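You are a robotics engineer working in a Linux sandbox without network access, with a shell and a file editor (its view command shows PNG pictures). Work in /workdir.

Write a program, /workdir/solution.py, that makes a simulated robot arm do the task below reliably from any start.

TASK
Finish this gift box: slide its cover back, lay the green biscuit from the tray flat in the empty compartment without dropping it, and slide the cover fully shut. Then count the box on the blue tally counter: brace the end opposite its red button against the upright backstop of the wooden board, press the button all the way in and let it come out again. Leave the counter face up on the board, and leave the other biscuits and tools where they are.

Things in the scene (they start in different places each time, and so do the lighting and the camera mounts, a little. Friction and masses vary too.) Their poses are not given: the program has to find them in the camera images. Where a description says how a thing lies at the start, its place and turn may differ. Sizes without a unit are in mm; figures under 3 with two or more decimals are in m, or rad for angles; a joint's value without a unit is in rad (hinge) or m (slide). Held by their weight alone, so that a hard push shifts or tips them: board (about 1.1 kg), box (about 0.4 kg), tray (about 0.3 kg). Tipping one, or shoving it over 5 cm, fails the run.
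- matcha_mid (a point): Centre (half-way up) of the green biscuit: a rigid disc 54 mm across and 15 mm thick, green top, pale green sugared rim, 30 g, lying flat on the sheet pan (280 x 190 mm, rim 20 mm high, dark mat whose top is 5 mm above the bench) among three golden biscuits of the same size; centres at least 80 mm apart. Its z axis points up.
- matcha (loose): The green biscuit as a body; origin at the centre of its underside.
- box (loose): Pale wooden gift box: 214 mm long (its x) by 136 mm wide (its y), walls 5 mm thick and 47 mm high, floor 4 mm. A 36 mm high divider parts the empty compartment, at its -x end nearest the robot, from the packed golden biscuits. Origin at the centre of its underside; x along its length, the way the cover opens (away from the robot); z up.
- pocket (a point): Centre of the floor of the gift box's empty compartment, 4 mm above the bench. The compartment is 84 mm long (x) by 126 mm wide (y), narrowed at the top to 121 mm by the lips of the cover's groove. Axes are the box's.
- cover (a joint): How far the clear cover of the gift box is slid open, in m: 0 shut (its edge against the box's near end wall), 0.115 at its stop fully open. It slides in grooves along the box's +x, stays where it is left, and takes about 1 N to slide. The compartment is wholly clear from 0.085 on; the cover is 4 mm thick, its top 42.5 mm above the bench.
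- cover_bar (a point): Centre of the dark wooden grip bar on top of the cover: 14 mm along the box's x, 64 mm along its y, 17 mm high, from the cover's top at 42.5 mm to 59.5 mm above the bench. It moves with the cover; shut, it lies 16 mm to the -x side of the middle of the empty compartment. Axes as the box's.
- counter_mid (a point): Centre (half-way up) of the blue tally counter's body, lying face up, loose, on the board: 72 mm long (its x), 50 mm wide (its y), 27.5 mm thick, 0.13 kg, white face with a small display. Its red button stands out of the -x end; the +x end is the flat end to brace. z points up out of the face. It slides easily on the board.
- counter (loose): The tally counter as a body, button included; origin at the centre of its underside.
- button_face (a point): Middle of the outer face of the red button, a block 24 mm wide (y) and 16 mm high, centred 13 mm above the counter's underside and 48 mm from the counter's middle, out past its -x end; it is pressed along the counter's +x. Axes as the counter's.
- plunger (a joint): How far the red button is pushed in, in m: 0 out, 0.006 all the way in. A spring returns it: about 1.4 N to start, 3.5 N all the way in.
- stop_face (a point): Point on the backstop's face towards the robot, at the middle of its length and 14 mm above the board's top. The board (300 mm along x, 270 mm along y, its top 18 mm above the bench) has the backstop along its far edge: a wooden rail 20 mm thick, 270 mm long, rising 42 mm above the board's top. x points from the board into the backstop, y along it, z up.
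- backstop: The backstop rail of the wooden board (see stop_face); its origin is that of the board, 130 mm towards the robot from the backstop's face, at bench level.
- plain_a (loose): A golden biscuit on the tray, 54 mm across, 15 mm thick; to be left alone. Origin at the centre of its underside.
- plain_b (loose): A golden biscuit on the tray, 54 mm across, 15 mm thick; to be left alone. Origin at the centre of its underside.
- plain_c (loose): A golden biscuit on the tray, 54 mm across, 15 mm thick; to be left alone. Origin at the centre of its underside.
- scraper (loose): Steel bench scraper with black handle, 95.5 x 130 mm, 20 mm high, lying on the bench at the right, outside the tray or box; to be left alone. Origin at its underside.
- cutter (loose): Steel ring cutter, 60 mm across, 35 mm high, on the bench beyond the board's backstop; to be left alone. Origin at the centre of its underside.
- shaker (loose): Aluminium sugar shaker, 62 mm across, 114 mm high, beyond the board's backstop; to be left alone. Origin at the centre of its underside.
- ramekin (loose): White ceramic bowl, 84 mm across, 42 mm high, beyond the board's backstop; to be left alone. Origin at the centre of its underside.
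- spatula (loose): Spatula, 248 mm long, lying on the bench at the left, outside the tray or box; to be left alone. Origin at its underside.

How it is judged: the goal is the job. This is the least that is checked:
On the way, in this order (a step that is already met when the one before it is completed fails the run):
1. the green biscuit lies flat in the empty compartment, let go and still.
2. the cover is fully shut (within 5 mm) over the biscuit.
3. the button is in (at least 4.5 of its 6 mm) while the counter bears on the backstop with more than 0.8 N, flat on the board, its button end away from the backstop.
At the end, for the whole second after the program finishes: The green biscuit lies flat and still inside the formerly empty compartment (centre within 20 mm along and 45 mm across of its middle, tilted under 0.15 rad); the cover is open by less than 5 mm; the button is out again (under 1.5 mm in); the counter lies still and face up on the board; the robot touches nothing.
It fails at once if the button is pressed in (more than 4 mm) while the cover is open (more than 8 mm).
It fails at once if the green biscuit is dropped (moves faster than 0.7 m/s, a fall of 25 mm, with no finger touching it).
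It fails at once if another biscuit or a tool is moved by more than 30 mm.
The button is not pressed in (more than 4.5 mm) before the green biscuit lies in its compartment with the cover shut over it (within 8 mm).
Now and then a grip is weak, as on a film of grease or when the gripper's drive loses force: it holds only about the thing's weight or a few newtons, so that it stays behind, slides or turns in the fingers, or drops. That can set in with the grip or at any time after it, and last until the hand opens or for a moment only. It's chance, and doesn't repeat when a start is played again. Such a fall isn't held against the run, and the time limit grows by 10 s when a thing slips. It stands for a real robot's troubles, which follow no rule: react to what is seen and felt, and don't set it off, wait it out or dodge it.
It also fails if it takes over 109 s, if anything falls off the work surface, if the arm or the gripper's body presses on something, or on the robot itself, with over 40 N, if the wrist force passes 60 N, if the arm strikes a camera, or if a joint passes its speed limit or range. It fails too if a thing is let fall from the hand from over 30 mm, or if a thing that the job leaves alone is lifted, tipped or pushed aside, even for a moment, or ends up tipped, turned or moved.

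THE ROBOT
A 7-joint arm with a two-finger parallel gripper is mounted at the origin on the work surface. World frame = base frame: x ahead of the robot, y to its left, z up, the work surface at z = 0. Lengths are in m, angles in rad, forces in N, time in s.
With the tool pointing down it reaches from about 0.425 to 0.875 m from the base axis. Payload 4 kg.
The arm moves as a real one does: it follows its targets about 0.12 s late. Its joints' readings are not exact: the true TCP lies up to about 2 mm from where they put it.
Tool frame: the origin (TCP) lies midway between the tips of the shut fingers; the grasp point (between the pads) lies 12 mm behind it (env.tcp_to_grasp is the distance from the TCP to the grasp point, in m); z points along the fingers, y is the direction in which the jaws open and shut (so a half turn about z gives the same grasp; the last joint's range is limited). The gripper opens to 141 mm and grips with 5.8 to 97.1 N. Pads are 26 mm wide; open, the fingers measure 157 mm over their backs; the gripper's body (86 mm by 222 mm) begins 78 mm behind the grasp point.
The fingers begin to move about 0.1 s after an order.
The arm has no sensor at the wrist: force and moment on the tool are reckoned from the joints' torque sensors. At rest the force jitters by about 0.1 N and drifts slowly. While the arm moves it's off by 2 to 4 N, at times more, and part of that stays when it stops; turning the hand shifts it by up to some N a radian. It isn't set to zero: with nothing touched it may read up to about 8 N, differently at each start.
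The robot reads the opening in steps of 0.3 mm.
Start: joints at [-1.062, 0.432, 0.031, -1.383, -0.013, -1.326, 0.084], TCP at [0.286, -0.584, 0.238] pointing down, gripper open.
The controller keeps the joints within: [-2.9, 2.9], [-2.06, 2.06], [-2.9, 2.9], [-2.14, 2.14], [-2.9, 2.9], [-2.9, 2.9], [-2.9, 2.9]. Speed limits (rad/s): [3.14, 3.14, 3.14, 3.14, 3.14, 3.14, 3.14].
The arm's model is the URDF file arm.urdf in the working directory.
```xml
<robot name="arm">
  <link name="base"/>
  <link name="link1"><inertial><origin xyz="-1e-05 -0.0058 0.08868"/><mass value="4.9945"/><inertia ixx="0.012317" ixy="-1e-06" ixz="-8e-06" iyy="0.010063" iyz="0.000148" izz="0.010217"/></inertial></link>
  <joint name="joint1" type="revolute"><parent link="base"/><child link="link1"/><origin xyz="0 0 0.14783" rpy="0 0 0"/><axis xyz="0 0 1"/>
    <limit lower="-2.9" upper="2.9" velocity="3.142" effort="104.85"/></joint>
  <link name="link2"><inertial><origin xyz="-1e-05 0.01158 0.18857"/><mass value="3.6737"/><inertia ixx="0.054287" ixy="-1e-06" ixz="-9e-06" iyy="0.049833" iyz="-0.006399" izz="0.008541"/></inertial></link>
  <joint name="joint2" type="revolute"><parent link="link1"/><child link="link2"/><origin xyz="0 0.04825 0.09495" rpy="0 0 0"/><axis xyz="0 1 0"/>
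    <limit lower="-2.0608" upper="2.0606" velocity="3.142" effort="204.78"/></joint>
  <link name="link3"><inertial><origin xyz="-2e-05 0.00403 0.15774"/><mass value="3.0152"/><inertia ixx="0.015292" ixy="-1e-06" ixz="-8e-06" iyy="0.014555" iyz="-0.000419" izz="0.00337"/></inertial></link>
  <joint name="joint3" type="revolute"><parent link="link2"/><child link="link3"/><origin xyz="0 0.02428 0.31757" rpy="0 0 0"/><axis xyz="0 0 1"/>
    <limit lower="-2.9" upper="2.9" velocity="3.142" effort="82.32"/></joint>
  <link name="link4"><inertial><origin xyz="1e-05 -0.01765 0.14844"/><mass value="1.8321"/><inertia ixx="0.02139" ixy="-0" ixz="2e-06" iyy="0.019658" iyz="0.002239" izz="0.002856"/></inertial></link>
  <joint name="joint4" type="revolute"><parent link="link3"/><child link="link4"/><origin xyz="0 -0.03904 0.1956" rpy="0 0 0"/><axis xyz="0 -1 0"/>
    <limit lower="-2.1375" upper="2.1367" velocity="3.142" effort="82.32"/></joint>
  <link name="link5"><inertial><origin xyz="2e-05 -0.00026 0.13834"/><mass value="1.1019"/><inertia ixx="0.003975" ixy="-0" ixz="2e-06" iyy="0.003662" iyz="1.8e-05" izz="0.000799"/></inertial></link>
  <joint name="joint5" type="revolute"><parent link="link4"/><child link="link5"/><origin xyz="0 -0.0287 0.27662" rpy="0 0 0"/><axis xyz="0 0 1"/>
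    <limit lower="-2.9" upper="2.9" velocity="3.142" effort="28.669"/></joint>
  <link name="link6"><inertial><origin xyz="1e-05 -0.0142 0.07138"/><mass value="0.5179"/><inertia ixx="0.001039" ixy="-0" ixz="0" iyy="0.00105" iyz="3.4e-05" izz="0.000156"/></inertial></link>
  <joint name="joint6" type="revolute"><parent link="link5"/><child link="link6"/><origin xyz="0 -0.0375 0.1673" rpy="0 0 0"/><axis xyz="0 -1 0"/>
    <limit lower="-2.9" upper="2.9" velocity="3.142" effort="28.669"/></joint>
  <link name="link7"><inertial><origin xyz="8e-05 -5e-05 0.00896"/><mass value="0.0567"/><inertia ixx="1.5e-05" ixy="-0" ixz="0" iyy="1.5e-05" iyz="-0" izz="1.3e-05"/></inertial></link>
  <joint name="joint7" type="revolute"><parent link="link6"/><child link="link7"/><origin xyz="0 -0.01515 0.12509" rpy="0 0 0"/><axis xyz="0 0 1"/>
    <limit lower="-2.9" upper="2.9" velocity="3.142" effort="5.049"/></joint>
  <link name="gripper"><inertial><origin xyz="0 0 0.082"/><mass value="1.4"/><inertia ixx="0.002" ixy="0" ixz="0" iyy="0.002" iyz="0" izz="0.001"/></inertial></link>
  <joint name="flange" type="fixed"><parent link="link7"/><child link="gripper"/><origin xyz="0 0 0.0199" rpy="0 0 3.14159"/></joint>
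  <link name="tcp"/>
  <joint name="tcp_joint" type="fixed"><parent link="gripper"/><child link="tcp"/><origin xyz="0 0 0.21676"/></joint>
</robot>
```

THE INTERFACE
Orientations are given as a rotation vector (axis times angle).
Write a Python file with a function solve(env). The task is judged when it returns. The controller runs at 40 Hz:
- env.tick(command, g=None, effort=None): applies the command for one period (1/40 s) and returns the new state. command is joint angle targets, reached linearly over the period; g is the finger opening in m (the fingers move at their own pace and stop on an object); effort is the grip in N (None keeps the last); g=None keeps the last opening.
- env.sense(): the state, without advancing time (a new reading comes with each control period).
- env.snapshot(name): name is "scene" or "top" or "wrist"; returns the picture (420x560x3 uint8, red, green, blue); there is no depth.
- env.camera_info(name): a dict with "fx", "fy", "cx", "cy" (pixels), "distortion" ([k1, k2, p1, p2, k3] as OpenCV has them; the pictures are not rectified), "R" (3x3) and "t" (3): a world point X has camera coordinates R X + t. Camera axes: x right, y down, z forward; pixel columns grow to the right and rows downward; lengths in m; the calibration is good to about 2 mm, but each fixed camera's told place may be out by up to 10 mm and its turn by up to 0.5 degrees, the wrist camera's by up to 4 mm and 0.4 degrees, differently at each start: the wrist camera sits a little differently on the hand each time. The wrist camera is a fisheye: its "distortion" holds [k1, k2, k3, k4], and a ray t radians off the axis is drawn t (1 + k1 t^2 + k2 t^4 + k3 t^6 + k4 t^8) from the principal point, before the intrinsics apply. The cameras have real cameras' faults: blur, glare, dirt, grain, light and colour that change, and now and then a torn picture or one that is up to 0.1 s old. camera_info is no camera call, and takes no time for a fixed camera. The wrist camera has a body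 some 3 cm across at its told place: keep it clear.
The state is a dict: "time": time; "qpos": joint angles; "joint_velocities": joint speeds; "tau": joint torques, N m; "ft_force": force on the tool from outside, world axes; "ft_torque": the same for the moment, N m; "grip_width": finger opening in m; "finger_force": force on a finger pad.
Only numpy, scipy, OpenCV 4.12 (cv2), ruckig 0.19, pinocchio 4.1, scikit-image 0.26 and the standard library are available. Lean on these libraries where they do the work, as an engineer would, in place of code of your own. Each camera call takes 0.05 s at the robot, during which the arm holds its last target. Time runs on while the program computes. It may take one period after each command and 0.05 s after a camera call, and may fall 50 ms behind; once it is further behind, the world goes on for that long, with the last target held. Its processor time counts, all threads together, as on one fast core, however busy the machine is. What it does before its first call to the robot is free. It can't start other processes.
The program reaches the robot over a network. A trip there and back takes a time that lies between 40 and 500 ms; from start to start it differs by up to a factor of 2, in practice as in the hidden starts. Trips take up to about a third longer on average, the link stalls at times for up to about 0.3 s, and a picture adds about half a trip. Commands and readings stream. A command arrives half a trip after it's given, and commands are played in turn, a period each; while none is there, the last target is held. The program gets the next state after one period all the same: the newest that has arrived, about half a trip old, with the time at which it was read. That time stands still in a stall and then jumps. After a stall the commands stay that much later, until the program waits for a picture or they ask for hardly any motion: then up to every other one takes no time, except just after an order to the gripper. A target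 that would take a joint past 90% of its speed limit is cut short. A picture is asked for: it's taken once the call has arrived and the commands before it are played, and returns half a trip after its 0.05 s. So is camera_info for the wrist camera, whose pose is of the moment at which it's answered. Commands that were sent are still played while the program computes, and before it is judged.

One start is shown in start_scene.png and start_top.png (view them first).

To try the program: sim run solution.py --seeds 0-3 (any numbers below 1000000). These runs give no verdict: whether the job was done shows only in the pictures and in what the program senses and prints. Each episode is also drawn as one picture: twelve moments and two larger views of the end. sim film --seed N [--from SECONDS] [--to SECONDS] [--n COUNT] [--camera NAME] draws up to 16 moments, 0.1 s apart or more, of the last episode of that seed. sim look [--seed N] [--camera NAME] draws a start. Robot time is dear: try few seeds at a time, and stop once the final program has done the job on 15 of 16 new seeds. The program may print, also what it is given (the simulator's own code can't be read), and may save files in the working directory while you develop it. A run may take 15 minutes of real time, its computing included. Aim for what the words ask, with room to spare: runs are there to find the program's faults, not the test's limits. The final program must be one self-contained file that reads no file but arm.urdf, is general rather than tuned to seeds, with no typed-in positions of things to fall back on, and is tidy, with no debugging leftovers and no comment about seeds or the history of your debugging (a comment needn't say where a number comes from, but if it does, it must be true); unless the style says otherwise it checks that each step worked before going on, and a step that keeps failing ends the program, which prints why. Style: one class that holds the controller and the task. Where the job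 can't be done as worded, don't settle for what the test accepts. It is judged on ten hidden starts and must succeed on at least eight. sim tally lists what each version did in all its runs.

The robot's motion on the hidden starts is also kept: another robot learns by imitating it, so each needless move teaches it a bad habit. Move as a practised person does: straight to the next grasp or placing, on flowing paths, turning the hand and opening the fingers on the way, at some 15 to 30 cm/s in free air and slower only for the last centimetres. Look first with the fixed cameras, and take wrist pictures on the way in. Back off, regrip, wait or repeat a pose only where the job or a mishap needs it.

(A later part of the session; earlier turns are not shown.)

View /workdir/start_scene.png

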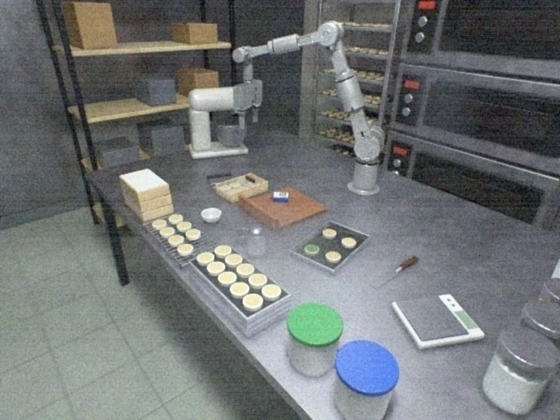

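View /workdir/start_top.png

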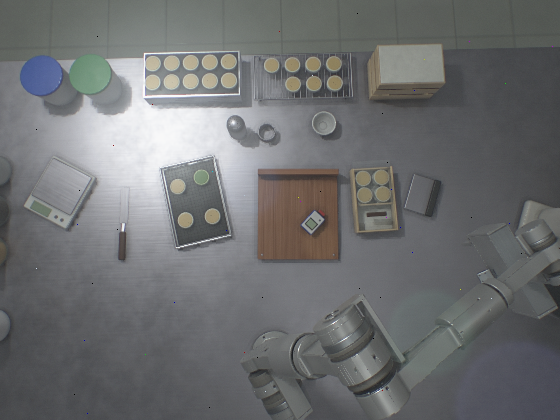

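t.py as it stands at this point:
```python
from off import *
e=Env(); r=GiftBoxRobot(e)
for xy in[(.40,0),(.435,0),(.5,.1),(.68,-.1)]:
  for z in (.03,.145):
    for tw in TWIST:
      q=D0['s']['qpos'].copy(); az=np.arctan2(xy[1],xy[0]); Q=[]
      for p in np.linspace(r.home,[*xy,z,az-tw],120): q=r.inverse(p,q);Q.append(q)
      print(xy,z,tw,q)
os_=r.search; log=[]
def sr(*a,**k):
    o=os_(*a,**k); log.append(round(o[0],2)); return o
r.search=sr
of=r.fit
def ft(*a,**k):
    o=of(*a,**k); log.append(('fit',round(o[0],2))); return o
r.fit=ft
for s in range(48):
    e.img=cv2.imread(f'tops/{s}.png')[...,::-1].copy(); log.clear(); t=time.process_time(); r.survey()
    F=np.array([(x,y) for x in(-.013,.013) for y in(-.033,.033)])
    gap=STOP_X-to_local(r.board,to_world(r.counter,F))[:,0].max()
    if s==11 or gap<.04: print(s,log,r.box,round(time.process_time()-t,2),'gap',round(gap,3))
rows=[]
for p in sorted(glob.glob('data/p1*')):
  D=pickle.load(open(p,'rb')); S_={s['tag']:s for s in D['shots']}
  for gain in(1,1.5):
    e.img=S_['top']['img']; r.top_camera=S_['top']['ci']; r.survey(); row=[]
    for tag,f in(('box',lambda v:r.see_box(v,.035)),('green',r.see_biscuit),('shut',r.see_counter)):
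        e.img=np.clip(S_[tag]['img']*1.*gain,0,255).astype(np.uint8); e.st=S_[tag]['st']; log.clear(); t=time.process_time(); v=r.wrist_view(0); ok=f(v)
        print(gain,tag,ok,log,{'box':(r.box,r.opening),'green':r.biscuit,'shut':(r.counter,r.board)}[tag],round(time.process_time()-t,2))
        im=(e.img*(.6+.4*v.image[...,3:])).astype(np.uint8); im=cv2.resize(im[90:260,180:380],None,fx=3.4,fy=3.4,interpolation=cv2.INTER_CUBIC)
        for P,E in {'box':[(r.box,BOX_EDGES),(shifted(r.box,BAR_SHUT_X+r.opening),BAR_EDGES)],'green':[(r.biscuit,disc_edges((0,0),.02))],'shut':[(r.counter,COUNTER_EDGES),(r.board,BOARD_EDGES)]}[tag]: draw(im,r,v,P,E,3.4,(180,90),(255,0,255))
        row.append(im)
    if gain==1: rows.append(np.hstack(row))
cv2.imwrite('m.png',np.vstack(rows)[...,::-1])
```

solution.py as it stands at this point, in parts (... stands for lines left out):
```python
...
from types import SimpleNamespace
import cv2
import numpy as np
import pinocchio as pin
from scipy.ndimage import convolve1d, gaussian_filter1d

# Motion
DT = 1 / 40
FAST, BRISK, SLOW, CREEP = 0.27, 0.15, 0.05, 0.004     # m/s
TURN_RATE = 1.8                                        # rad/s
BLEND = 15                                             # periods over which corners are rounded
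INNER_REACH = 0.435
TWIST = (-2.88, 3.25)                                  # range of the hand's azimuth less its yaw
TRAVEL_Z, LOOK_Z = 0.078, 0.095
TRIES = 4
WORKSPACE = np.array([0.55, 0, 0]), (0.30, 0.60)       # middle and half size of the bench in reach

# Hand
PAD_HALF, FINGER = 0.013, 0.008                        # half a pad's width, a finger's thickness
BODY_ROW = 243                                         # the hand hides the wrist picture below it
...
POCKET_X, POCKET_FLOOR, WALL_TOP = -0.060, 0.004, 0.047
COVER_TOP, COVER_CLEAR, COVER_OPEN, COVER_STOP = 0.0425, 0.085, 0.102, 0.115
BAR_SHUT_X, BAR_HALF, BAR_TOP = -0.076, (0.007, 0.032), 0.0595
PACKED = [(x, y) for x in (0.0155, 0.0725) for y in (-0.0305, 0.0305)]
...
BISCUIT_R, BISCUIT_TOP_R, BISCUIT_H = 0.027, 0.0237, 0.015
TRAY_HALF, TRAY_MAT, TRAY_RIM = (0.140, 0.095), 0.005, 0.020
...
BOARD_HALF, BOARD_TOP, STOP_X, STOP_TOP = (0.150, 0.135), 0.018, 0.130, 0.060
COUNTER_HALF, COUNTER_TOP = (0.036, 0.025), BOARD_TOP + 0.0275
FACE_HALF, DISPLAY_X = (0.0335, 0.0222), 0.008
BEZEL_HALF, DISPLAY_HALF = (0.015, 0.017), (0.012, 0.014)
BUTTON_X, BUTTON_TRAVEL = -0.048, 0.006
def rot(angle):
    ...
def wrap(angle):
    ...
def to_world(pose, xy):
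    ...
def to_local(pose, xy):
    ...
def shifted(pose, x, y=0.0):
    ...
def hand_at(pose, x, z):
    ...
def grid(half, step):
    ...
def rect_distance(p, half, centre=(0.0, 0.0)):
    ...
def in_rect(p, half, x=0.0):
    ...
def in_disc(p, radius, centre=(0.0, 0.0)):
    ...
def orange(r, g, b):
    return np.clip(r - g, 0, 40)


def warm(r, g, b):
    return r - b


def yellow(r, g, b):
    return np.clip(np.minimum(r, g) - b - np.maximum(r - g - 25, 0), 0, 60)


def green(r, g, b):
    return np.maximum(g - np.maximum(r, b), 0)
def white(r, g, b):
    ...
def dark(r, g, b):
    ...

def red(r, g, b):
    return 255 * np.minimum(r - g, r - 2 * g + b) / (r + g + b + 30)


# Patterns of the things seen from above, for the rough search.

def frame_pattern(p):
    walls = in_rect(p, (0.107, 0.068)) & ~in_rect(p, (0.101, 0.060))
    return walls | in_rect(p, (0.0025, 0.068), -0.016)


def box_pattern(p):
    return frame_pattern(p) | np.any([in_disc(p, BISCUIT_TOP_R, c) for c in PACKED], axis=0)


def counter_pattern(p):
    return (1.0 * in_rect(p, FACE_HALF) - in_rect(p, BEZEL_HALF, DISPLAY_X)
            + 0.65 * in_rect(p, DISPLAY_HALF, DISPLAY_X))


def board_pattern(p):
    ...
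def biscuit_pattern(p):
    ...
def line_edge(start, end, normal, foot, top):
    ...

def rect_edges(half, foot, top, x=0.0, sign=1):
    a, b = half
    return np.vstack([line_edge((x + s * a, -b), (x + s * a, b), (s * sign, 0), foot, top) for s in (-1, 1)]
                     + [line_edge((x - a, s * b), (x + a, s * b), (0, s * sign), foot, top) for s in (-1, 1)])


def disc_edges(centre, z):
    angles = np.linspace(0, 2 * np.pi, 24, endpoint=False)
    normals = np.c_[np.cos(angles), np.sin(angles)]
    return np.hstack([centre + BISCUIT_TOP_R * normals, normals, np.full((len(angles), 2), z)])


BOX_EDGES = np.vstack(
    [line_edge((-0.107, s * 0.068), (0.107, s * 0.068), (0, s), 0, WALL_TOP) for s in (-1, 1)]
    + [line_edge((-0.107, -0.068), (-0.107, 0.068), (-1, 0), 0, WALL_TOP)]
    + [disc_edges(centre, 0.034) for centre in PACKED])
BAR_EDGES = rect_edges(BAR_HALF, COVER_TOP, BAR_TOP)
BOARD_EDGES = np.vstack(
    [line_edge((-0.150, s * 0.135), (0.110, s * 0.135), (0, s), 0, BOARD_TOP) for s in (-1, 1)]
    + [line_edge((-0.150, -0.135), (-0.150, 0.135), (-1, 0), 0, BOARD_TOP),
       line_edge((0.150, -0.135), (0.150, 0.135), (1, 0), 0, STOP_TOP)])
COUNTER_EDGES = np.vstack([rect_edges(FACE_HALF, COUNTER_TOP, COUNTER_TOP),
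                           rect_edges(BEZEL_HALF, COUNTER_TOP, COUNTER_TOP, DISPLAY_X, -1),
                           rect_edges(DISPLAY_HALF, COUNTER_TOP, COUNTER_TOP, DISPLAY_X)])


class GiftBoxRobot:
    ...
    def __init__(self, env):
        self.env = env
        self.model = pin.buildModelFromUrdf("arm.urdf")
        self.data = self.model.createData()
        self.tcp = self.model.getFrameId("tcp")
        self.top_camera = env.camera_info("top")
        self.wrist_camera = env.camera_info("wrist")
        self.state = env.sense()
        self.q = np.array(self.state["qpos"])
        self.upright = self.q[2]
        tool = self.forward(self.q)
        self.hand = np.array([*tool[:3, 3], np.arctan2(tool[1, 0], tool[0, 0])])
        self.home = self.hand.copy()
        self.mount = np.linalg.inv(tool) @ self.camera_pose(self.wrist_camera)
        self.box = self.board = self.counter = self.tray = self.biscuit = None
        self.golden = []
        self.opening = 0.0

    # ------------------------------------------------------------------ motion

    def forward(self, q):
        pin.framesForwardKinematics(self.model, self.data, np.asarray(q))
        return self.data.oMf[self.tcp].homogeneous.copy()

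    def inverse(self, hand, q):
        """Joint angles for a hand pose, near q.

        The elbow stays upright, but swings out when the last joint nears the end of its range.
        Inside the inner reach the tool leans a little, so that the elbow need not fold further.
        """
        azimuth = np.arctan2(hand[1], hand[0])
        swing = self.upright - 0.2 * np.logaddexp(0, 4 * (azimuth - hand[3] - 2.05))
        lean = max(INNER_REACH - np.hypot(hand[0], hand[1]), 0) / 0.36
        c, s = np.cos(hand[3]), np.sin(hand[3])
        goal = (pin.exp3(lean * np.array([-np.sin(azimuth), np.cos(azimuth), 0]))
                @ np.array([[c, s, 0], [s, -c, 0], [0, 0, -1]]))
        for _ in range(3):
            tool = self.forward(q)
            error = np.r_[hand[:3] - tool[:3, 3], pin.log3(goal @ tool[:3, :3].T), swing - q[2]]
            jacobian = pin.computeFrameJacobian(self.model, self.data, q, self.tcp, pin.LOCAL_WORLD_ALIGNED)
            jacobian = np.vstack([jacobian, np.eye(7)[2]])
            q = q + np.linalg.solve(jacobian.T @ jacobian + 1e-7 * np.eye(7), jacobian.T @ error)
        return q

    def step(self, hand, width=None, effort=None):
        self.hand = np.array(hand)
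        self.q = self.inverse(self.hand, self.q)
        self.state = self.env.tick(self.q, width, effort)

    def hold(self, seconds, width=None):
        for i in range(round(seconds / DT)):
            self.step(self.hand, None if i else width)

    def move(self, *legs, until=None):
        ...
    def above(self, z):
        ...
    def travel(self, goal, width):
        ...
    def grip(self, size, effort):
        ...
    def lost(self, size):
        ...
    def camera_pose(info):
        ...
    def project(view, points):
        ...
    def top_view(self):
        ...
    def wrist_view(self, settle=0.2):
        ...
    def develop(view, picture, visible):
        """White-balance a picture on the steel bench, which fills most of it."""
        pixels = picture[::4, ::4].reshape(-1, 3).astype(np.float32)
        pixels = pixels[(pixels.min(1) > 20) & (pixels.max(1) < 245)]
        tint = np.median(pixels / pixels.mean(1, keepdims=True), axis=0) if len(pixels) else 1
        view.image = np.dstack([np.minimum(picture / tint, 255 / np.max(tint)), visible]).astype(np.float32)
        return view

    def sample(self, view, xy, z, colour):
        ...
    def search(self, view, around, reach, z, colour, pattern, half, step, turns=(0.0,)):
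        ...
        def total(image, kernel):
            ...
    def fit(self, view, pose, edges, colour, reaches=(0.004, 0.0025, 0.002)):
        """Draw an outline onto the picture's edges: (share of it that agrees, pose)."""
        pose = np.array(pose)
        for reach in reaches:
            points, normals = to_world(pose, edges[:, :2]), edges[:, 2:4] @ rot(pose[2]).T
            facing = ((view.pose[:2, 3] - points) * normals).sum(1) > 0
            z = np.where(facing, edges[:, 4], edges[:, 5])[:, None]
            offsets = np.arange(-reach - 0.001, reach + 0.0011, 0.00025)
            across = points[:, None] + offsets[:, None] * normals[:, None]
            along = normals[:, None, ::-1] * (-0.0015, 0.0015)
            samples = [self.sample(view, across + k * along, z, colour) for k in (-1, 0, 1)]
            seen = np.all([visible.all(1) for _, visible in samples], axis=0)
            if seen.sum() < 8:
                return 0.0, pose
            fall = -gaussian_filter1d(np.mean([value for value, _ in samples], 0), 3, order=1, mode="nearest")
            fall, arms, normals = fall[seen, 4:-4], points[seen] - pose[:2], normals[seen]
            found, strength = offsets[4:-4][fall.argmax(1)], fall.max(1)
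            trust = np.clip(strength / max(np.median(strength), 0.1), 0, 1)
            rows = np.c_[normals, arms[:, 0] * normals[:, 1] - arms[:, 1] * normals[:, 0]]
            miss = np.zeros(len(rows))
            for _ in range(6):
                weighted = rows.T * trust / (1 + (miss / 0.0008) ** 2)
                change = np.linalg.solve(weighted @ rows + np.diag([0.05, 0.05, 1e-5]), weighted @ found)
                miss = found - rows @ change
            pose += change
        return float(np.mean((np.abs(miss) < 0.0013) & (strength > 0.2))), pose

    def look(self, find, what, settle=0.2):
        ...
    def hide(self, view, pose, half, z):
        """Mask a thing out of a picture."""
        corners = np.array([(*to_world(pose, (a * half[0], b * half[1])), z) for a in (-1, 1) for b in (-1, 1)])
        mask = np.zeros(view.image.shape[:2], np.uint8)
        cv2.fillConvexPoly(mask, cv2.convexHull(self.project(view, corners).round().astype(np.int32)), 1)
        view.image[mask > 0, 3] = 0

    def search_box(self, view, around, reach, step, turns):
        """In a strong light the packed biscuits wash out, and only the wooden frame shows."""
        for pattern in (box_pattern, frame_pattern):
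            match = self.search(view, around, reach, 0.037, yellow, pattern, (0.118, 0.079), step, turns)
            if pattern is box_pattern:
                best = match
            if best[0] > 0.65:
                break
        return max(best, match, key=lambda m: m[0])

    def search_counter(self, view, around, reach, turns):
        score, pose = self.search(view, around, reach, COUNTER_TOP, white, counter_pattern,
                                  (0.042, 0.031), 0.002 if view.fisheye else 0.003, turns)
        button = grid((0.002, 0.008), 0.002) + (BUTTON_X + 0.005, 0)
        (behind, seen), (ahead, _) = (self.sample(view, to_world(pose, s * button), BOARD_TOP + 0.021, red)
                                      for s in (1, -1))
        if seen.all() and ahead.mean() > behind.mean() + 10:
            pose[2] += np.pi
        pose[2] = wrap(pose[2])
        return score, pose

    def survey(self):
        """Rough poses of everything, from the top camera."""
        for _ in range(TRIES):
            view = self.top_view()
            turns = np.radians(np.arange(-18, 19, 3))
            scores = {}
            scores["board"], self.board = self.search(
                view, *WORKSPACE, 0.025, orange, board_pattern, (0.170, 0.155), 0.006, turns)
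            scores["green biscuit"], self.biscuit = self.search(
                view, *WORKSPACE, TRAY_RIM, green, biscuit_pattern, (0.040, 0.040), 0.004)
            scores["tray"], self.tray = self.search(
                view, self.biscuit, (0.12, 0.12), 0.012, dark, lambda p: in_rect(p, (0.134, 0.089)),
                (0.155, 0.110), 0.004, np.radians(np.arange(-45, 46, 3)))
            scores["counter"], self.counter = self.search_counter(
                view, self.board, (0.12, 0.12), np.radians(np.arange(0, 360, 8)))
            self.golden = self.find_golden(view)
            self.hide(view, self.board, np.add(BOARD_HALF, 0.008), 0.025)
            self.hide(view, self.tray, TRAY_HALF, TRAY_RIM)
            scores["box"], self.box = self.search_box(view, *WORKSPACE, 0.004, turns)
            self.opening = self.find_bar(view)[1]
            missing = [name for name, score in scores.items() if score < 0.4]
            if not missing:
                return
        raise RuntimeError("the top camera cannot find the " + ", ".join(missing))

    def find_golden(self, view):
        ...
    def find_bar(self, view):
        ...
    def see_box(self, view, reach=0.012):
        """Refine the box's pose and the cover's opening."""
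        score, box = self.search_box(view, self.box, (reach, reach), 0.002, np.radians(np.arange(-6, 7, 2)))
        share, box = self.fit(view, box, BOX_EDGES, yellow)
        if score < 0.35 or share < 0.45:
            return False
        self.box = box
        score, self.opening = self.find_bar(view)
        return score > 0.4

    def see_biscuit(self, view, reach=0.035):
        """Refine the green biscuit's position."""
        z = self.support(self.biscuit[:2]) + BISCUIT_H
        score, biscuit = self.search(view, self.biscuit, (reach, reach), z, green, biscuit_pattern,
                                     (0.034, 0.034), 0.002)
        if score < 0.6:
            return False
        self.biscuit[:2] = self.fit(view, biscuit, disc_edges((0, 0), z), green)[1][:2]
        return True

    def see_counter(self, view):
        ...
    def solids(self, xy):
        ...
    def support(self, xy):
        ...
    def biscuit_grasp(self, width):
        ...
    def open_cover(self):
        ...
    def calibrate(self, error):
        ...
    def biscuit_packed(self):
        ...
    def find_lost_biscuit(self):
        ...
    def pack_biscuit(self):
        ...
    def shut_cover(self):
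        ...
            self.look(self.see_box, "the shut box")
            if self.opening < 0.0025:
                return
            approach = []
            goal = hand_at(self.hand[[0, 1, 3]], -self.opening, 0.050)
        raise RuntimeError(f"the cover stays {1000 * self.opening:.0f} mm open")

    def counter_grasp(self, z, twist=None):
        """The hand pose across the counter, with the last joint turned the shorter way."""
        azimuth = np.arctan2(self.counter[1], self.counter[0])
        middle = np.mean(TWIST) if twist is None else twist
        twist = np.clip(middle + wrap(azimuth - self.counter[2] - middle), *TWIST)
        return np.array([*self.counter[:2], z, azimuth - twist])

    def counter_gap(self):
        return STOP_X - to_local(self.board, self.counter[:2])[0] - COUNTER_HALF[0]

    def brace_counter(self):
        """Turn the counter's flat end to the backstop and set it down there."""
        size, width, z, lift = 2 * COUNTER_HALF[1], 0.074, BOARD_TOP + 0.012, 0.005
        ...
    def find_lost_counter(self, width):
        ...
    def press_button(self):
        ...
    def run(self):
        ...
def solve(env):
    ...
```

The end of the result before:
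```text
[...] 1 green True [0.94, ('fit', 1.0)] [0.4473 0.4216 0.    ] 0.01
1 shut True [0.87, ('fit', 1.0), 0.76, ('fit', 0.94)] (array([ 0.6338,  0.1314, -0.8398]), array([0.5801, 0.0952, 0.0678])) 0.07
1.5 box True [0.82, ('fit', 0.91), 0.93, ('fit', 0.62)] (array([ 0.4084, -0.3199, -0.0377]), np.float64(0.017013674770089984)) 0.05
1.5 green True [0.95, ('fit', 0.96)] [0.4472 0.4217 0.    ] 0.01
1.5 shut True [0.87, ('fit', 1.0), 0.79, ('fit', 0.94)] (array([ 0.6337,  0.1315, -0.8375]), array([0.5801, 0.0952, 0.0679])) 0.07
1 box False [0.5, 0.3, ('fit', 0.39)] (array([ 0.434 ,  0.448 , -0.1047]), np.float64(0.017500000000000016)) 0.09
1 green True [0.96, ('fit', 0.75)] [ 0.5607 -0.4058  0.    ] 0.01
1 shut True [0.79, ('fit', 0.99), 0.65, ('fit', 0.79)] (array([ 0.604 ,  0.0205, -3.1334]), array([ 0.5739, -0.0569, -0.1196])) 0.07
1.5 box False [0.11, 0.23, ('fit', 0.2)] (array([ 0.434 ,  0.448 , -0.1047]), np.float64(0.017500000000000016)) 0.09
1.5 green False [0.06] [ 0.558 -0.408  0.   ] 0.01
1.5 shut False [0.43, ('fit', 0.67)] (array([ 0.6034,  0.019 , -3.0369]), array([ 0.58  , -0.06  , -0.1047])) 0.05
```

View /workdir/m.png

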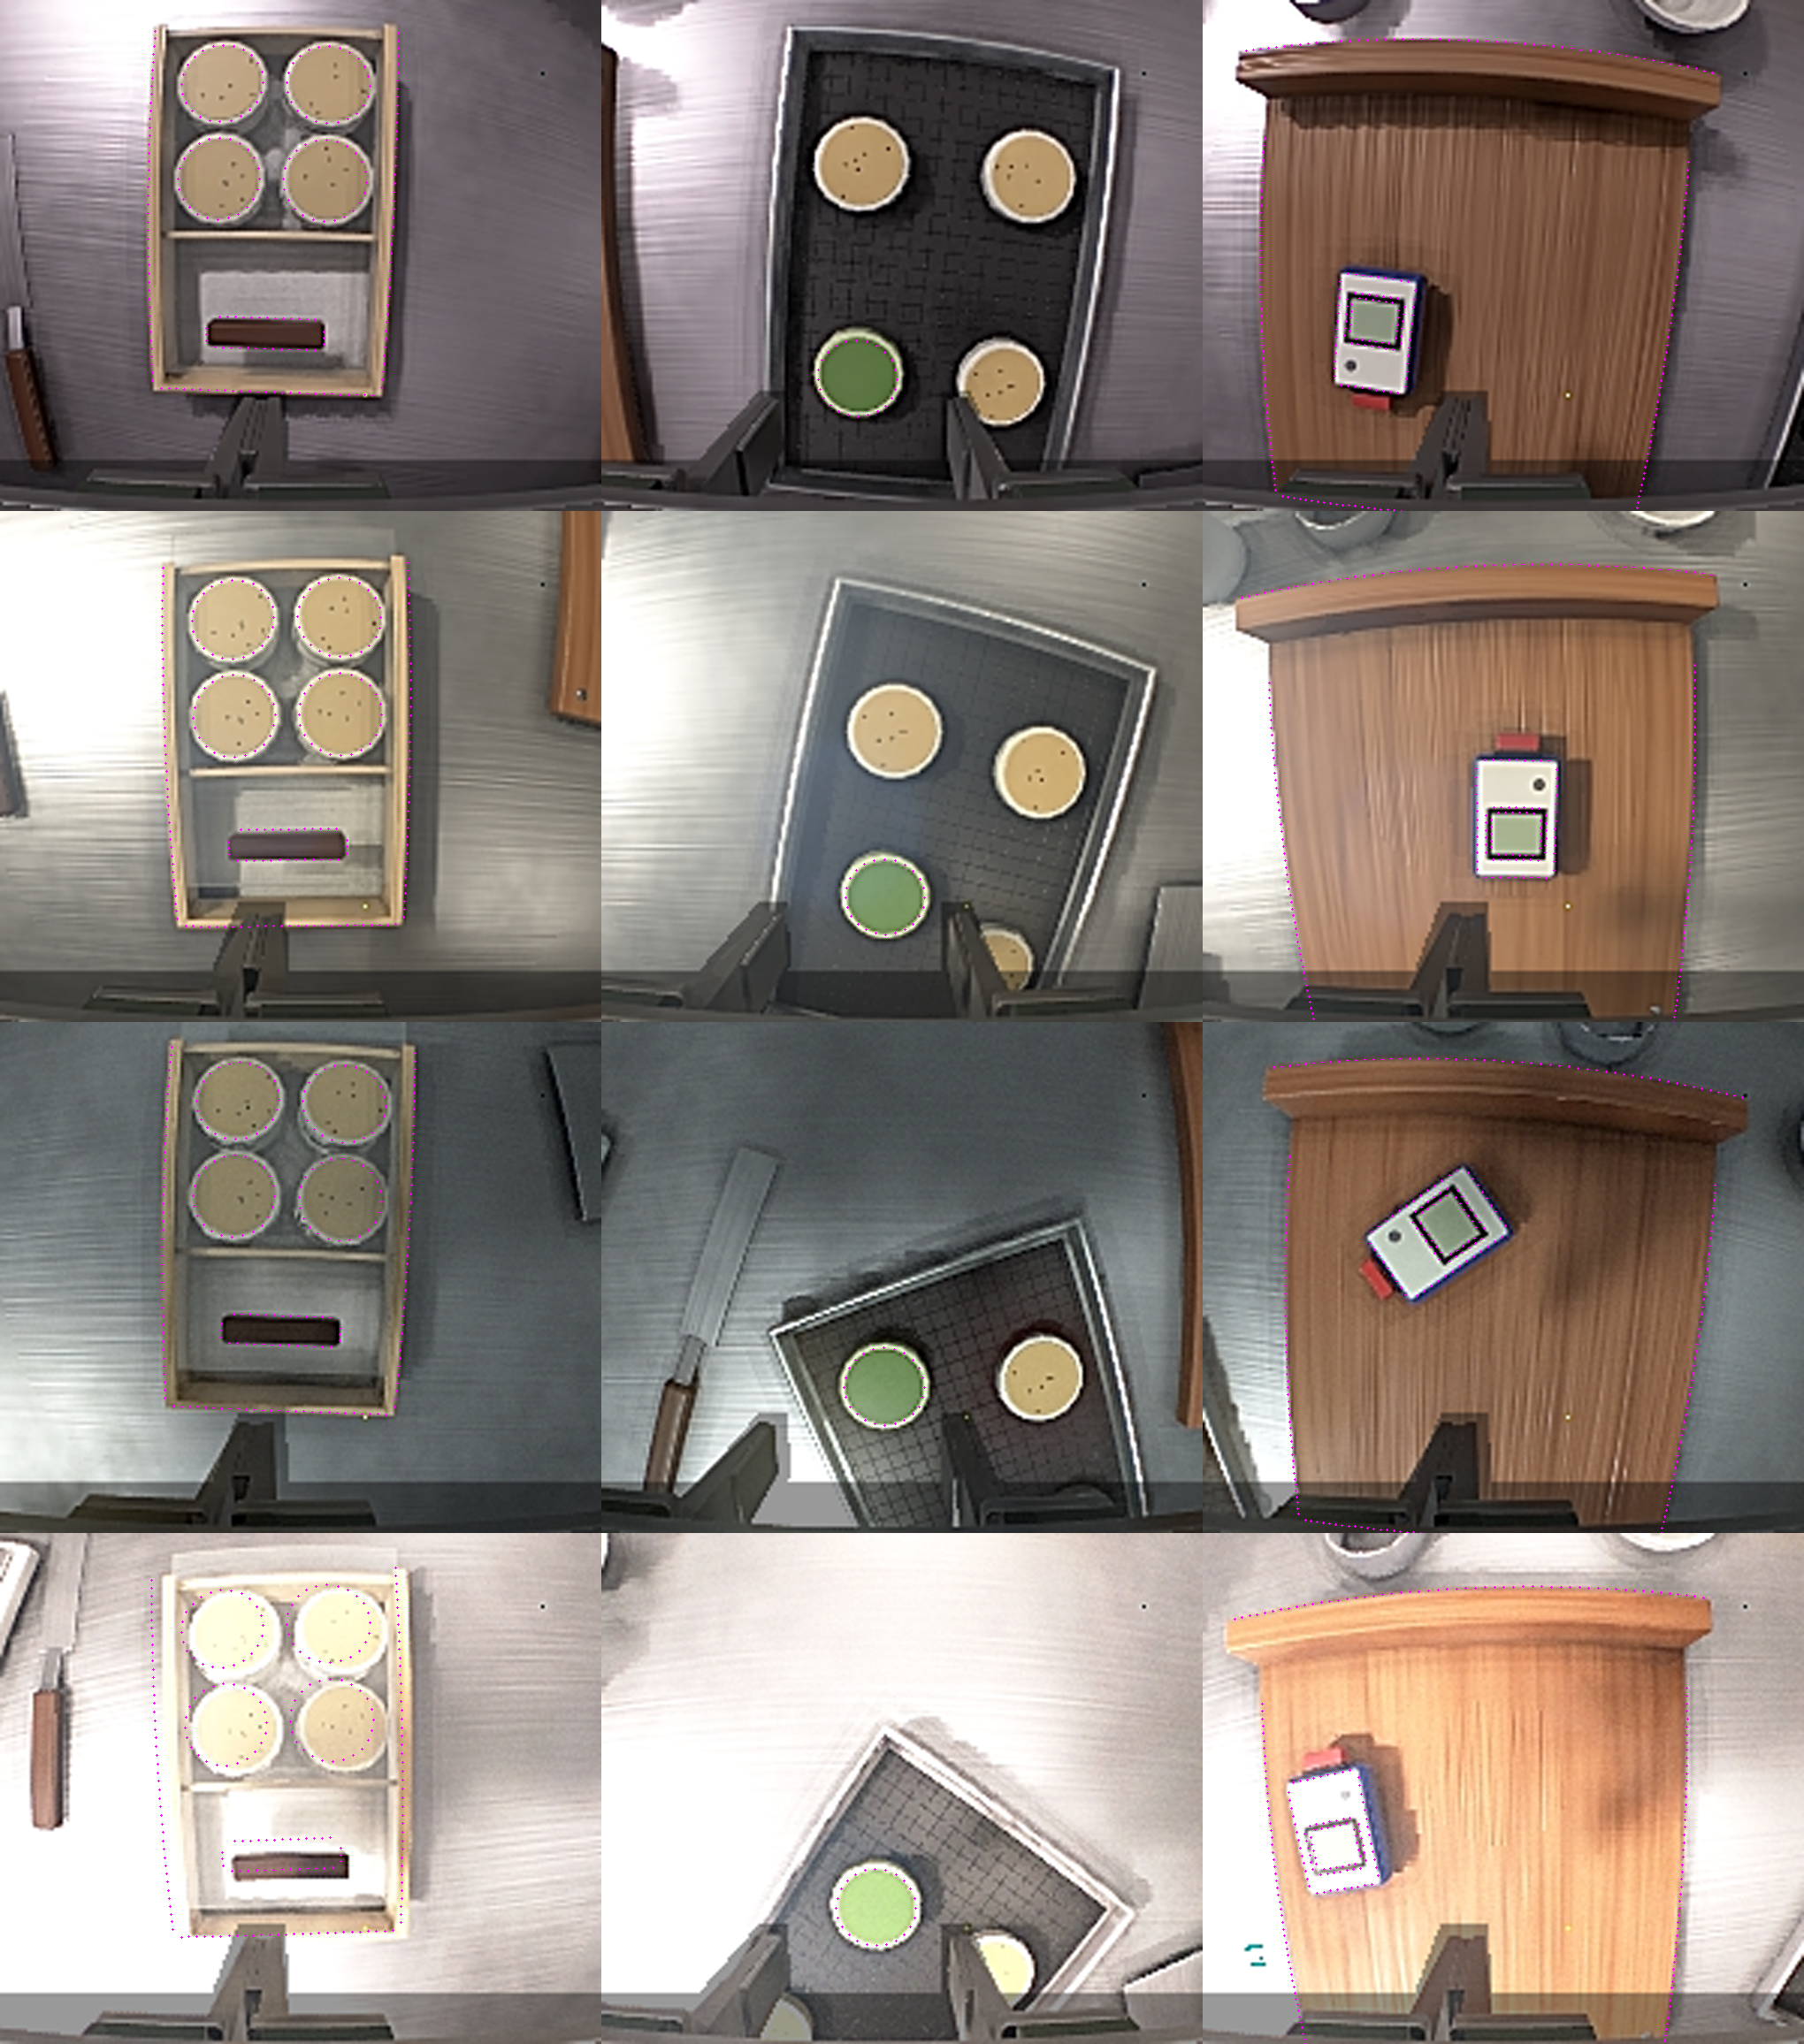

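```bash
cd /workdir; cat > ed.py <<'E'
import re
class Ed:
    def __init__(s): s.s=open('solution.py').read()
    def rep(s,a,b):
        assert s.s.count(a)==1,(s.s.count(a),a); s.s=s.s.replace(a,b)
    def between(s,a,b,new):
        i=s.s.index(a); j=s.s.index(b,i); s.s=s.s[:i]+new+s.s[j:]
    def save(s): open('solution.py','w').write(s.s)
E
python - <<'E'
from ed import Ed
e=Ed()
e.between("    def inverse(","    def step(",'''    def inverse(self, hand, q):
        """Joint angles for a hand pose, near q.

        The elbow is carried to one side, which lets the hand come nearer the base, and swings
        further as the last joint nears the end of its range. Nearer still, the tool leans.
        """
        azimuth = np.arctan2(hand[1], hand[0])
        eased = (1 - np.cos(np.pi * min(self.ticks * DT / 2.5, 1))) / 2
        swing = ((1 - eased) * self.start_swing + eased * SWING
                 - 0.15 * np.logaddexp(0, 4 * (azimuth - hand[3] - 2.5)))
        nearest = np.sqrt(max(FOLDED ** 2 - (hand[2] + WRIST_RISE) ** 2, 0))
        lean = max(nearest - np.hypot(hand[0], hand[1]), 0) / WRIST_TO_TCP
        c, s = np.cos(hand[3]), np.sin(hand[3])
        goal = (pin.exp3(lean * np.array([-np.sin(azimuth), np.cos(azimuth), 0]))
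                @ np.array([[c, s, 0], [s, -c, 0], [0, 0, -1]]))
        for _ in range(3):
            tool = self.forward(q)
            error = np.r_[hand[:3] - tool[:3, 3], pin.log3(goal @ tool[:3, :3].T), swing - q[2]]
            jacobian = pin.computeFrameJacobian(self.model, self.data, q, self.tcp, pin.LOCAL_WORLD_ALIGNED)
            jacobian = np.vstack([jacobian, np.eye(7)[2]])
            q = q + np.linalg.solve(jacobian.T @ jacobian + 1e-7 * np.eye(7), jacobian.T @ error)
        return np.clip(q, self.model.lowerPositionLimit + 0.02, self.model.upperPositionLimit - 0.02)

''')
e.rep("        self.upright = self.q[2]\n","        self.start_swing, self.ticks = self.q[2], 0\n")
e.rep("        self.q = self.inverse(self.hand, self.q)\n","        self.q = self.inverse(self.hand, self.q)\n        self.ticks += 1\n")
e.between("INNER_REACH = ","TRAVEL_Z",'''INNER_REACH = 0.44                                     # paths bend round the base at this radius
SWING, TWIST_MIDDLE = -0.55, 0.33                      # joint 3; middle of the range of azimuth less yaw
FOLDED, WRIST_RISE, WRIST_TO_TCP = 0.448, 0.119, 0.362  # least shoulder-to-wrist distance; wrist over shoulder at z = 0
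''')
e.between("    def counter_grasp(","    def counter_gap",'''    def counter_grasp(self, z, twist=TWIST_MIDDLE):
        """The hand pose across the counter, within half a turn of the given twist of the wrist."""
        heading = np.arctan2(self.counter[1], self.counter[0]) - twist
        return np.array([*self.counter[:2], z, heading + wrap(self.counter[2] - heading)])

''')
e.between("def frame_pattern","def counter_pattern","")
e.between("def yellow","def green",'''def any_colour(r, g, b):
    return np.dstack([(r + g + b) / 3, r - b])


''')
e.rep("def disc_edges(centre, z):","def disc_edges(centre, radius, z):")
e.rep("centre + BISCUIT_TOP_R * normals","centre + radius * normals")
e.rep("disc_edges((0, 0), z), green)","disc_edges((0, 0), BISCUIT_TOP_R, z), dark)")
e.between("BOX_EDGES = ","BAR_EDGES",'''BOX_EDGES = np.vstack(
    [line_edge((-0.107, s * 0.068), (0.107, s * 0.068), (0, s), 0, WALL_TOP) for s in (-1, 1)]
    + [line_edge((-0.102, s * 0.0605), (-0.018, s * 0.0605), (0, s), WALL_TOP, WALL_TOP) for s in (-1, 1)]
    + [line_edge((-0.107, -0.068), (-0.107, 0.068), (-1, 0), 0, WALL_TOP),
       line_edge((0.107, -0.060), (0.107, 0.060), (1, 0), 0, 0.038)]
    + [line_edge((x, -0.060), (x, 0.060), (1, 0), 0.036, 0.036) for x in (-0.018, -0.014)]
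    + [disc_edges(centre, 0.0265, 0.034) for centre in PACKED])
''')
e.between("    def search_box(","    def search_counter",'''    def search_box(self, view, around, reach, step, turns):
        """Best match of the box's outline, by edge direction, which outlasts its colours in a strong light."""
        z, size = 0.038, np.ceil(np.array([0.126, 0.100]) / step).astype(int)
        cells = grid(size * step + reach, step)
        plan, visible = self.sample(view, to_world(around, cells), z, any_colour)
        plan = cv2.GaussianBlur(plan, (0, 0), 0.6)
        slope = cv2.Sobel(plan, -1, 0, 1, scale=1 / 8) + 1j * cv2.Sobel(plan, -1, 1, 0, scale=1 / 8)
        field = (slope ** 2).sum(2) / ((np.abs(slope) ** 2).sum(2) + 25) * visible
        field = np.dstack([field.real, field.imag]).astype(np.float32)
        best = (-1.0, around)
        for turn in turns:
            points, normals = BOX_EDGES[:, :2] @ rot(turn).T, BOX_EDGES[:, 2:4] @ rot(turn).T @ (1, 1j)
            rise = np.c_[(BOX_EDGES[:, 5] - z) / (view.pose[2, 3] - BOX_EDGES[:, 5])]
            points += rise * (points - to_local(around, view.pose[:2, 3]))
            kernel = np.zeros((*(2 * size + 1), 2), np.float32)
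            np.add.at(kernel, tuple((np.round(points / step).astype(int) + size).T),
                      np.c_[(normals ** 2).real, (normals ** 2).imag] / len(points))
            score = cv2.matchTemplate(field, kernel, cv2.TM_CCORR)
            i, j = np.unravel_index(score.argmax(), score.shape)
            if score[i, j] > best[0]:
                centre = to_world(around, cells[i + size[0], j + size[1]])
                best = (float(score[i, j]), np.array([*centre, around[2] + turn]))
        return best

''')
e.rep('''            fall = -gaussian_filter1d(np.mean([value for value, _ in samples], 0), 3, order=1, mode="nearest")
''','''            fall = -gaussian_filter1d(np.mean([value for value, _ in samples], 0), 3, 1, order=1, mode="nearest")
            if fall.ndim == 3:
                fall = np.linalg.norm(fall, axis=2)
''')
e.rep("self.fit(view, box, BOX_EDGES, yellow)","self.fit(view, box, BOX_EDGES, any_colour, (0.003, 0.002, 0.0015))")
e.rep("""        view.image = np.dstack([np.minimum(picture / tint, 255 / np.max(tint)), visible]).astype(np.float32)""",
"""        headroom = np.clip((255.0 - picture.max(2, keepdims=True)) / 30, 0, 1)
        view.image = np.dstack([picture / (1 + (tint - 1) * headroom), visible]).astype(np.float32)""")
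e.rep("along = normals[:, None, ::-1] * (-0.0015, 0.0015)","along = normals[:, None, ::-1] * (-0.0015, 0.0015)")
e.save()
s=open('t.py').read()
s=s.replace("for tw in TWIST","for tw in (-2.81,0,3.47)").replace("(.03,.145)","(.01,.095)").replace("q=D0['s']['qpos'].copy();","r.ticks=200;q=D0['s']['qpos'].copy();").replace("print(xy,z,tw,q)","T=r.forward(q);print(xy,z,tw,q,round(wrap(np.arctan2(T[1,0],T[0,0])-p[3]),2),round(np.arccos(-T[2,2]),2),np.abs(T[:3,3]-p[:3]).max().round(4))").replace("disc_edges((0,0),.02)","disc_edges((0,0),.0237,.02)")
s=s.replace("r.fit=ft","""r.fit=ft
ob=r.search_box
def sb(*a,**k):
    o=ob(*a,**k); log.append(('box',round(o[0],2))); return o
r.search_box=sb""").replace("r.survey()\n","\n    try: r.survey()\n    except RuntimeError: pass\n",1).replace("if s==11 or gap<.04: print(s,log,","print(s,log[4:6],")
open('t.py','w').write(s)
E
sed -i 's/if score < 0.4\]/if score < 0.2]/' solution.py; python t.py
```

```text
(0.4, 0) 0.01 -2.81 [ 0.5544  0.4853 -0.55   -2.0725  0.3661 -0.7634 -2.88  ] -0.16 0.08 0.0
(0.4, 0) 0.01 0 [ 0.5544  0.4853 -0.55   -2.0725  0.3661 -0.7634 -0.233 ] 0.0 0.08 0.0
(0.4, 0) 0.01 3.47 [ 0.8559  0.8963 -1.1351 -1.9748  0.9441 -1.0474  2.7123] -0.0 0.08 0.0
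(0.4, 0) 0.095 -2.81 [ 0.6115  0.2511 -0.55   -2.0805  0.1733 -0.8532 -2.8489] 0.0 0.0 0.0
(0.4, 0) 0.095 0 [ 0.6116  0.2511 -0.55   -2.0805  0.1733 -0.8532 -0.0389] 0.0 0.0 0.0
(0.4, 0) 0.095 3.47 [ 0.9697  0.5974 -1.1351 -1.9872  0.6578 -0.9865  2.88  ] 0.1 0.0 0.0
(0.435, 0) 0.01 -2.81 [ 0.5494  0.4915 -0.55   -2.0546  0.3941 -0.6978 -2.88  ] -0.18 0.0 0.0
(0.435, 0) 0.01 0 [ 0.5494  0.4915 -0.55   -2.0546  0.3941 -0.6978 -0.2546] 0.0 0.0 0.0
(0.435, 0) 0.01 3.47 [ 0.8472  0.8955 -1.1351 -1.9558  0.9987 -1.0002  2.6886] -0.0 0.0 0.0
(0.435, 0) 0.095 -2.81 [ 0.5779  0.3221 -0.55   -1.9996  0.217  -0.8766 -2.88  ] -0.02 0.0 0.0
(0.435, 0) 0.095 0 [ 0.5779  0.3221 -0.55   -1.9996  0.217  -0.8766 -0.089 ] 0.0 0.0 0.0
(0.435, 0) 0.095 3.47 [ 0.9069  0.6771 -1.1351 -1.9053  0.7186 -1.0407  2.88  ] 0.05 0.0 0.0
(0.5, 0.1) 0.01 -2.81 [ 0.6966  0.6035 -0.55   -1.8723  0.4325 -0.7862 -2.88  ] -0.21 0.0 0.0
(0.5, 0.1) 0.01 0 [ 0.6966  0.6035 -0.55   -1.8723  0.4325 -0.7862 -0.2836] 0.0 0.0 0.0
(0.5, 0.1) 0.01 3.47 [ 0.9627  0.9919 -1.1351 -1.7768  1.0227 -1.0953  2.7262] -0.0 0.0 0.0
(0.5, 0.1) 0.095 -2.81 [ 0.7124  0.4619 -0.55   -1.8192  0.2922 -0.9417 -2.88  ] -0.09 0.0 0.0
(0.5, 0.1) 0.095 0 [ 0.7124  0.4619 -0.55   -1.8192  0.2922 -0.9417 -0.1621] 0.0 nan 0.0
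(0.5, 0.1) 0.095 3.47 [ 0.9915  0.8176 -1.1351 -1.7254  0.811  -1.1488  2.88  ] 0.0 0.0 0.0
(0.68, -0.1) 0.01 -2.81 [ 0.2349  0.864  -0.55   -1.3898  0.4843 -1.023  -2.88  ] -0.2 0.0 0.0
(0.68, -0.1) 0.01 0 [ 0.2349  0.864  -0.55   -1.3898  0.4843 -1.023  -0.2655] 0.0 0.0 0.0
(0.68, -0.1) 0.01 3.47 [ 0.4153  1.1823 -1.1351 -1.3007  1.0608 -1.2918  2.88  ] 0.01 0.0 0.0
(0.68, -0.1) 0.095 -2.81 [ 0.2334  0.7666 -0.55   -1.334   0.408  -1.1528 -2.88  ] -0.14 0.0 0.0
(0.68, -0.1) 0.095 0 [ 0.2334  0.7666 -0.55   -1.334   0.408  -1.1528 -0.2102] 0.0 0.0 0.0
(0.68, -0.1) 0.095 3.47 [ 0.41    1.0679 -1.1351 -1.2455  0.9443 -1.3731  2.88  ] 0.08 0.0 0.0
0 [('box', 0.73), 0.79] [ 0.43    0.432  -0.1047] 0.35 gap 0.098
1 [('box', 0.74), 0.94] [ 0.402 -0.308  0.   ] 0.34 gap 0.047
2 [('box', 0.73), 0.84] [0.398  0.284  0.0524] 0.34 gap 0.106
3 [('box', 0.71), 0.85] [0.566  0.356  0.1047] 0.33 gap 0.128
4 [('box', 0.75), 0.96] [ 0.458 -0.216  0.   ] 0.33 gap 0.057
5 [('box', 0.7), 0.79] [0.45   0.4    0.1047] 0.33 gap 0.101
6 [('box', 0.66), 0.92] [0.386  0.372  0.0524] 0.33 gap 0.157
7 [('box', 0.83), 0.94] [ 0.522 -0.396  0.   ] 0.33 gap 0.159
8 [('box', 0.62), 0.96] [ 0.506   0.344  -0.0524] 0.33 gap 0.106
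9 [('box', 0.73), 0.8] [0.438  0.404  0.0524] 0.33 gap 0.052
10 [('box', 0.7), 0.93] [ 0.606  -0.36    0.1571] 0.33 gap 0.197
11 [('box', 0.63), 0.85] [ 0.466  -0.392   0.1047] 0.33 gap 0.111
12 [('box', 0.81), 0.81] [ 0.538 -0.316  0.   ] 0.33 gap 0.074
13 [('box', 0.71), 0.92] [ 0.574 -0.332  0.   ] 0.32 gap 0.086
14 [('box', 0.84), 0.93] [ 0.49  -0.444  0.   ] 0.32 gap 0.146
15 [('box', 0.78), 0.89] [ 0.434  -0.372   0.1571] 0.32 gap 0.125
16 [('box', 0.75), 0.85] [ 0.594  -0.384   0.1571] 0.32 gap 0.131
17 [('box', 0.71), 0.9] [ 0.414  -0.316  -0.1571] 0.32 gap 0.198
18 [('box', 0.62), 0.93] [ 0.498  -0.308  -0.1047] 0.33 gap 0.158
19 [('box', 0.79), 0.73] [ 0.498  -0.424   0.0524] 0.32 gap 0.073
20 [('box', 0.62), 0.95] [0.47   0.324  0.1047] 0.33 gap 0.099
21 [('box', 0.76), 0.92] [0.538  0.372  0.0524] 0.33 gap 0.21
22 [('box', 0.72), 0.9] [ 0.554  -0.448   0.1047] 0.33 gap 0.098
23 [('box', 0.76), 0.93] [ 0.538 -0.396  0.   ] 0.33 gap 0.169
24 [('box', 0.75), 0.85] [0.522  0.416  0.0524] 0.34 gap 0.143
25 [('box', 0.67), 0.94] [0.41   0.336  0.0524] 0.34 gap 0.158
26 [('box', 0.8), 0.95] [ 0.55   -0.448  -0.0524] 0.33 gap 0.118
27 [('box', 0.76), 0.85] [ 0.526  -0.396  -0.0524] 0.33 gap 0.098
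28 [('box', 0.76), 0.91] [ 0.462 -0.368  0.   ] 0.33 gap 0.077
29 [('box', 0.69), 0.93] [ 0.526  -0.412  -0.0524] 0.33 gap 0.111
30 [('box', 0.64), 0.93] [0.514  0.34   0.1047] 0.33 gap 0.128
31 [('box', 0.73), 0.94] [ 0.546  -0.4    -0.0524] 0.33 gap 0.131
32 [('box', 0.69), 0.72] [0.43  0.296 0.   ] 0.33 gap 0.11
33 [('box', 0.71), 0.92] [ 0.546  -0.364   0.1047] 0.33 gap 0.161
34 [('box', 0.62), 0.94] [0.478  0.396  0.1571] 0.33 gap 0.056
35 [('box', 0.73), 0.87] [ 0.498   0.388  -0.1047] 0.33 gap 0.053
36 [('box', 0.77), 0.93] [ 0.422  -0.4    -0.0524] 0.33 gap 0.146
37 [('box', 0.78), 0.75] [ 0.434   0.34   -0.0524] 0.33 gap 0.192
38 [('box', 0.77), 0.9] [ 0.462 -0.332  0.   ] 0.33 gap 0.023
39 [('box', 0.74), 0.94] [0.57  0.356 0.   ] 0.33 gap 0.105
40 [('box', 0.73), 0.72] [ 0.546   0.408  -0.0524] 0.33 gap 0.158
41 [('box', 0.74), 0.94] [ 0.518  -0.236   0.1571] 0.32 gap 0.166
42 [('box', 0.65), 0.91] [ 0.442   0.392  -0.1047] 0.33 gap 0.188
43 [('box', 0.74), 0.79] [ 0.51    0.412  -0.1571] 0.33 gap 0.214
44 [('box', 0.76), 0.85] [ 0.402   0.392  -0.1571] 0.32 gap 0.174
45 [('box', 0.75), 0.95] [ 0.426 -0.236  0.   ] 0.33 gap 0.161
46 [('box', 0.71), 0.97] [0.59   0.308  0.1047] 0.33 gap 0.098
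47 [('box', 0.69), 0.8] [ 0.586 -0.376  0.   ] 0.34 gap 0.029
1 box True [('box', 0.91), ('fit', 0.92), 0.79, ('fit', 0.78)] (array([0.5524, 0.3656, 0.1101]), np.float64(0.0054910308712262795)) 0.04
1 green True [0.94, ('fit', 1.0)] [ 0.4817 -0.3583  0.    ] 0.02
1 shut True [0.86, ('fit', 1.0), 0.74, ('fit', 0.93)] (array([ 0.528 , -0.014 , -0.0775]), array([ 0.5417, -0.0619, -0.006 ])) 0.08
1.5 box True [('box', 0.89), ('fit', 0.9), 0.79, ('fit', 0.78)] (array([0.5525, 0.3655, 0.1079]), np.float64(0.0054253669942170984)) 0.04
1.5 green True [0.97, ('fit', 1.0)] [ 0.4816 -0.3583  0.    ] 0.02
1.5 shut True [0.85, ('fit', 1.0), 0.76, ('fit', 0.93)] (array([ 0.528 , -0.014 , -0.0743]), array([ 0.5417, -0.062 , -0.0053])) 0.08
1 box True [('box', 0.91), ('fit', 0.93), 0.84, ('fit', 0.78)] (array([0.3908, 0.3159, 0.0086]), np.float64(0.019455124685713664)) 0.04
1 green True [0.96, ('fit', 1.0)] [ 0.3916 -0.3612  0.    ] 0.02
1 shut True [0.85, ('fit', 0.95), 0.73, ('fit', 0.81)] (array([ 0.5708, -0.0282,  2.9919]), array([ 0.561 , -0.0068, -0.1102])) 0.08
1.5 box True [('box', 0.8), ('fit', 0.85), 0.85, ('fit', 0.62)] (array([0.3908, 0.3158, 0.0091]), np.float64(0.019578650547756205)) 0.04
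1.5 green True [0.96, ('fit', 0.75)] [ 0.3919 -0.3611  0.    ] 0.02
1.5 shut True [0.78, ('fit', 1.0), 0.77, ('fit', 0.72)] (array([ 0.5708, -0.0283,  2.9951]), array([ 0.5607, -0.0069, -0.1079])) 0.08
1 box True [('box', 0.88), ('fit', 0.92), 0.92, ('fit', 0.72)] (array([ 0.4081, -0.3197, -0.0383]), np.float64(0.01741365411088161)) 0.04
1 green True [0.94, ('fit', 1.0)] [0.4471 0.4217 0.    ] 0.02
1 shut True [0.87, ('fit', 1.0), 0.76, ('fit', 0.94)] (array([ 0.6338,  0.1314, -0.8395]), array([0.5801, 0.0952, 0.0675])) 0.08
1.5 box True [('box', 0.91), ('fit', 0.92), 0.92, ('fit', 0.72)] (array([ 0.4081, -0.3197, -0.0385]), np.float64(0.017346146413331112)) 0.04
1.5 green True [0.96, ('fit', 0.88)] [0.4469 0.422  0.    ] 0.02
1.5 shut True [0.87, ('fit', 1.0), 0.79, ('fit', 0.94)] (array([ 0.6338,  0.1315, -0.8392]), array([0.58  , 0.0952, 0.068 ])) 0.08
1 box True [('box', 0.7), ('fit', 0.8), 0.91, ('fit', 0.53)] (array([ 0.4292,  0.4429, -0.1182]), np.float64(0.01629868647292796)) 0.04
1 green True [0.96, ('fit', 0.88)] [ 0.5609 -0.4057  0.    ] 0.02
1 shut True [0.85, ('fit', 0.98), 0.75, ('fit', 0.69)] (array([ 0.604 ,  0.0206, -3.1338]), array([ 0.5734, -0.0563, -0.1187])) 0.08
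1.5 box False [('box', 0.29), ('fit', 0.47)] (array([ 0.434 ,  0.444 , -0.1047]), np.float64(0.017500000000000036)) 0.04
1.5 green False [0.08] [ 0.558 -0.408  0.   ] 0.01
1.5 shut False [0.55, ('fit', 0.75), 0.25, ('fit', 0.29)] (array([ 0.6034,  0.019 , -3.0369]), array([ 0.58  , -0.06  , -0.1047])) 0.08
/workdir/t.py:8: RuntimeWarning: invalid value encountered in arccos
  T=r.forward(q);print(xy,z,tw,q,round(wrap(np.arctan2(T[1,0],T[0,0])-p[3]),2),round(np.arccos(-T[2,2]),2),np.abs(T[:3,3]-p[:3]).max().round(4))
```

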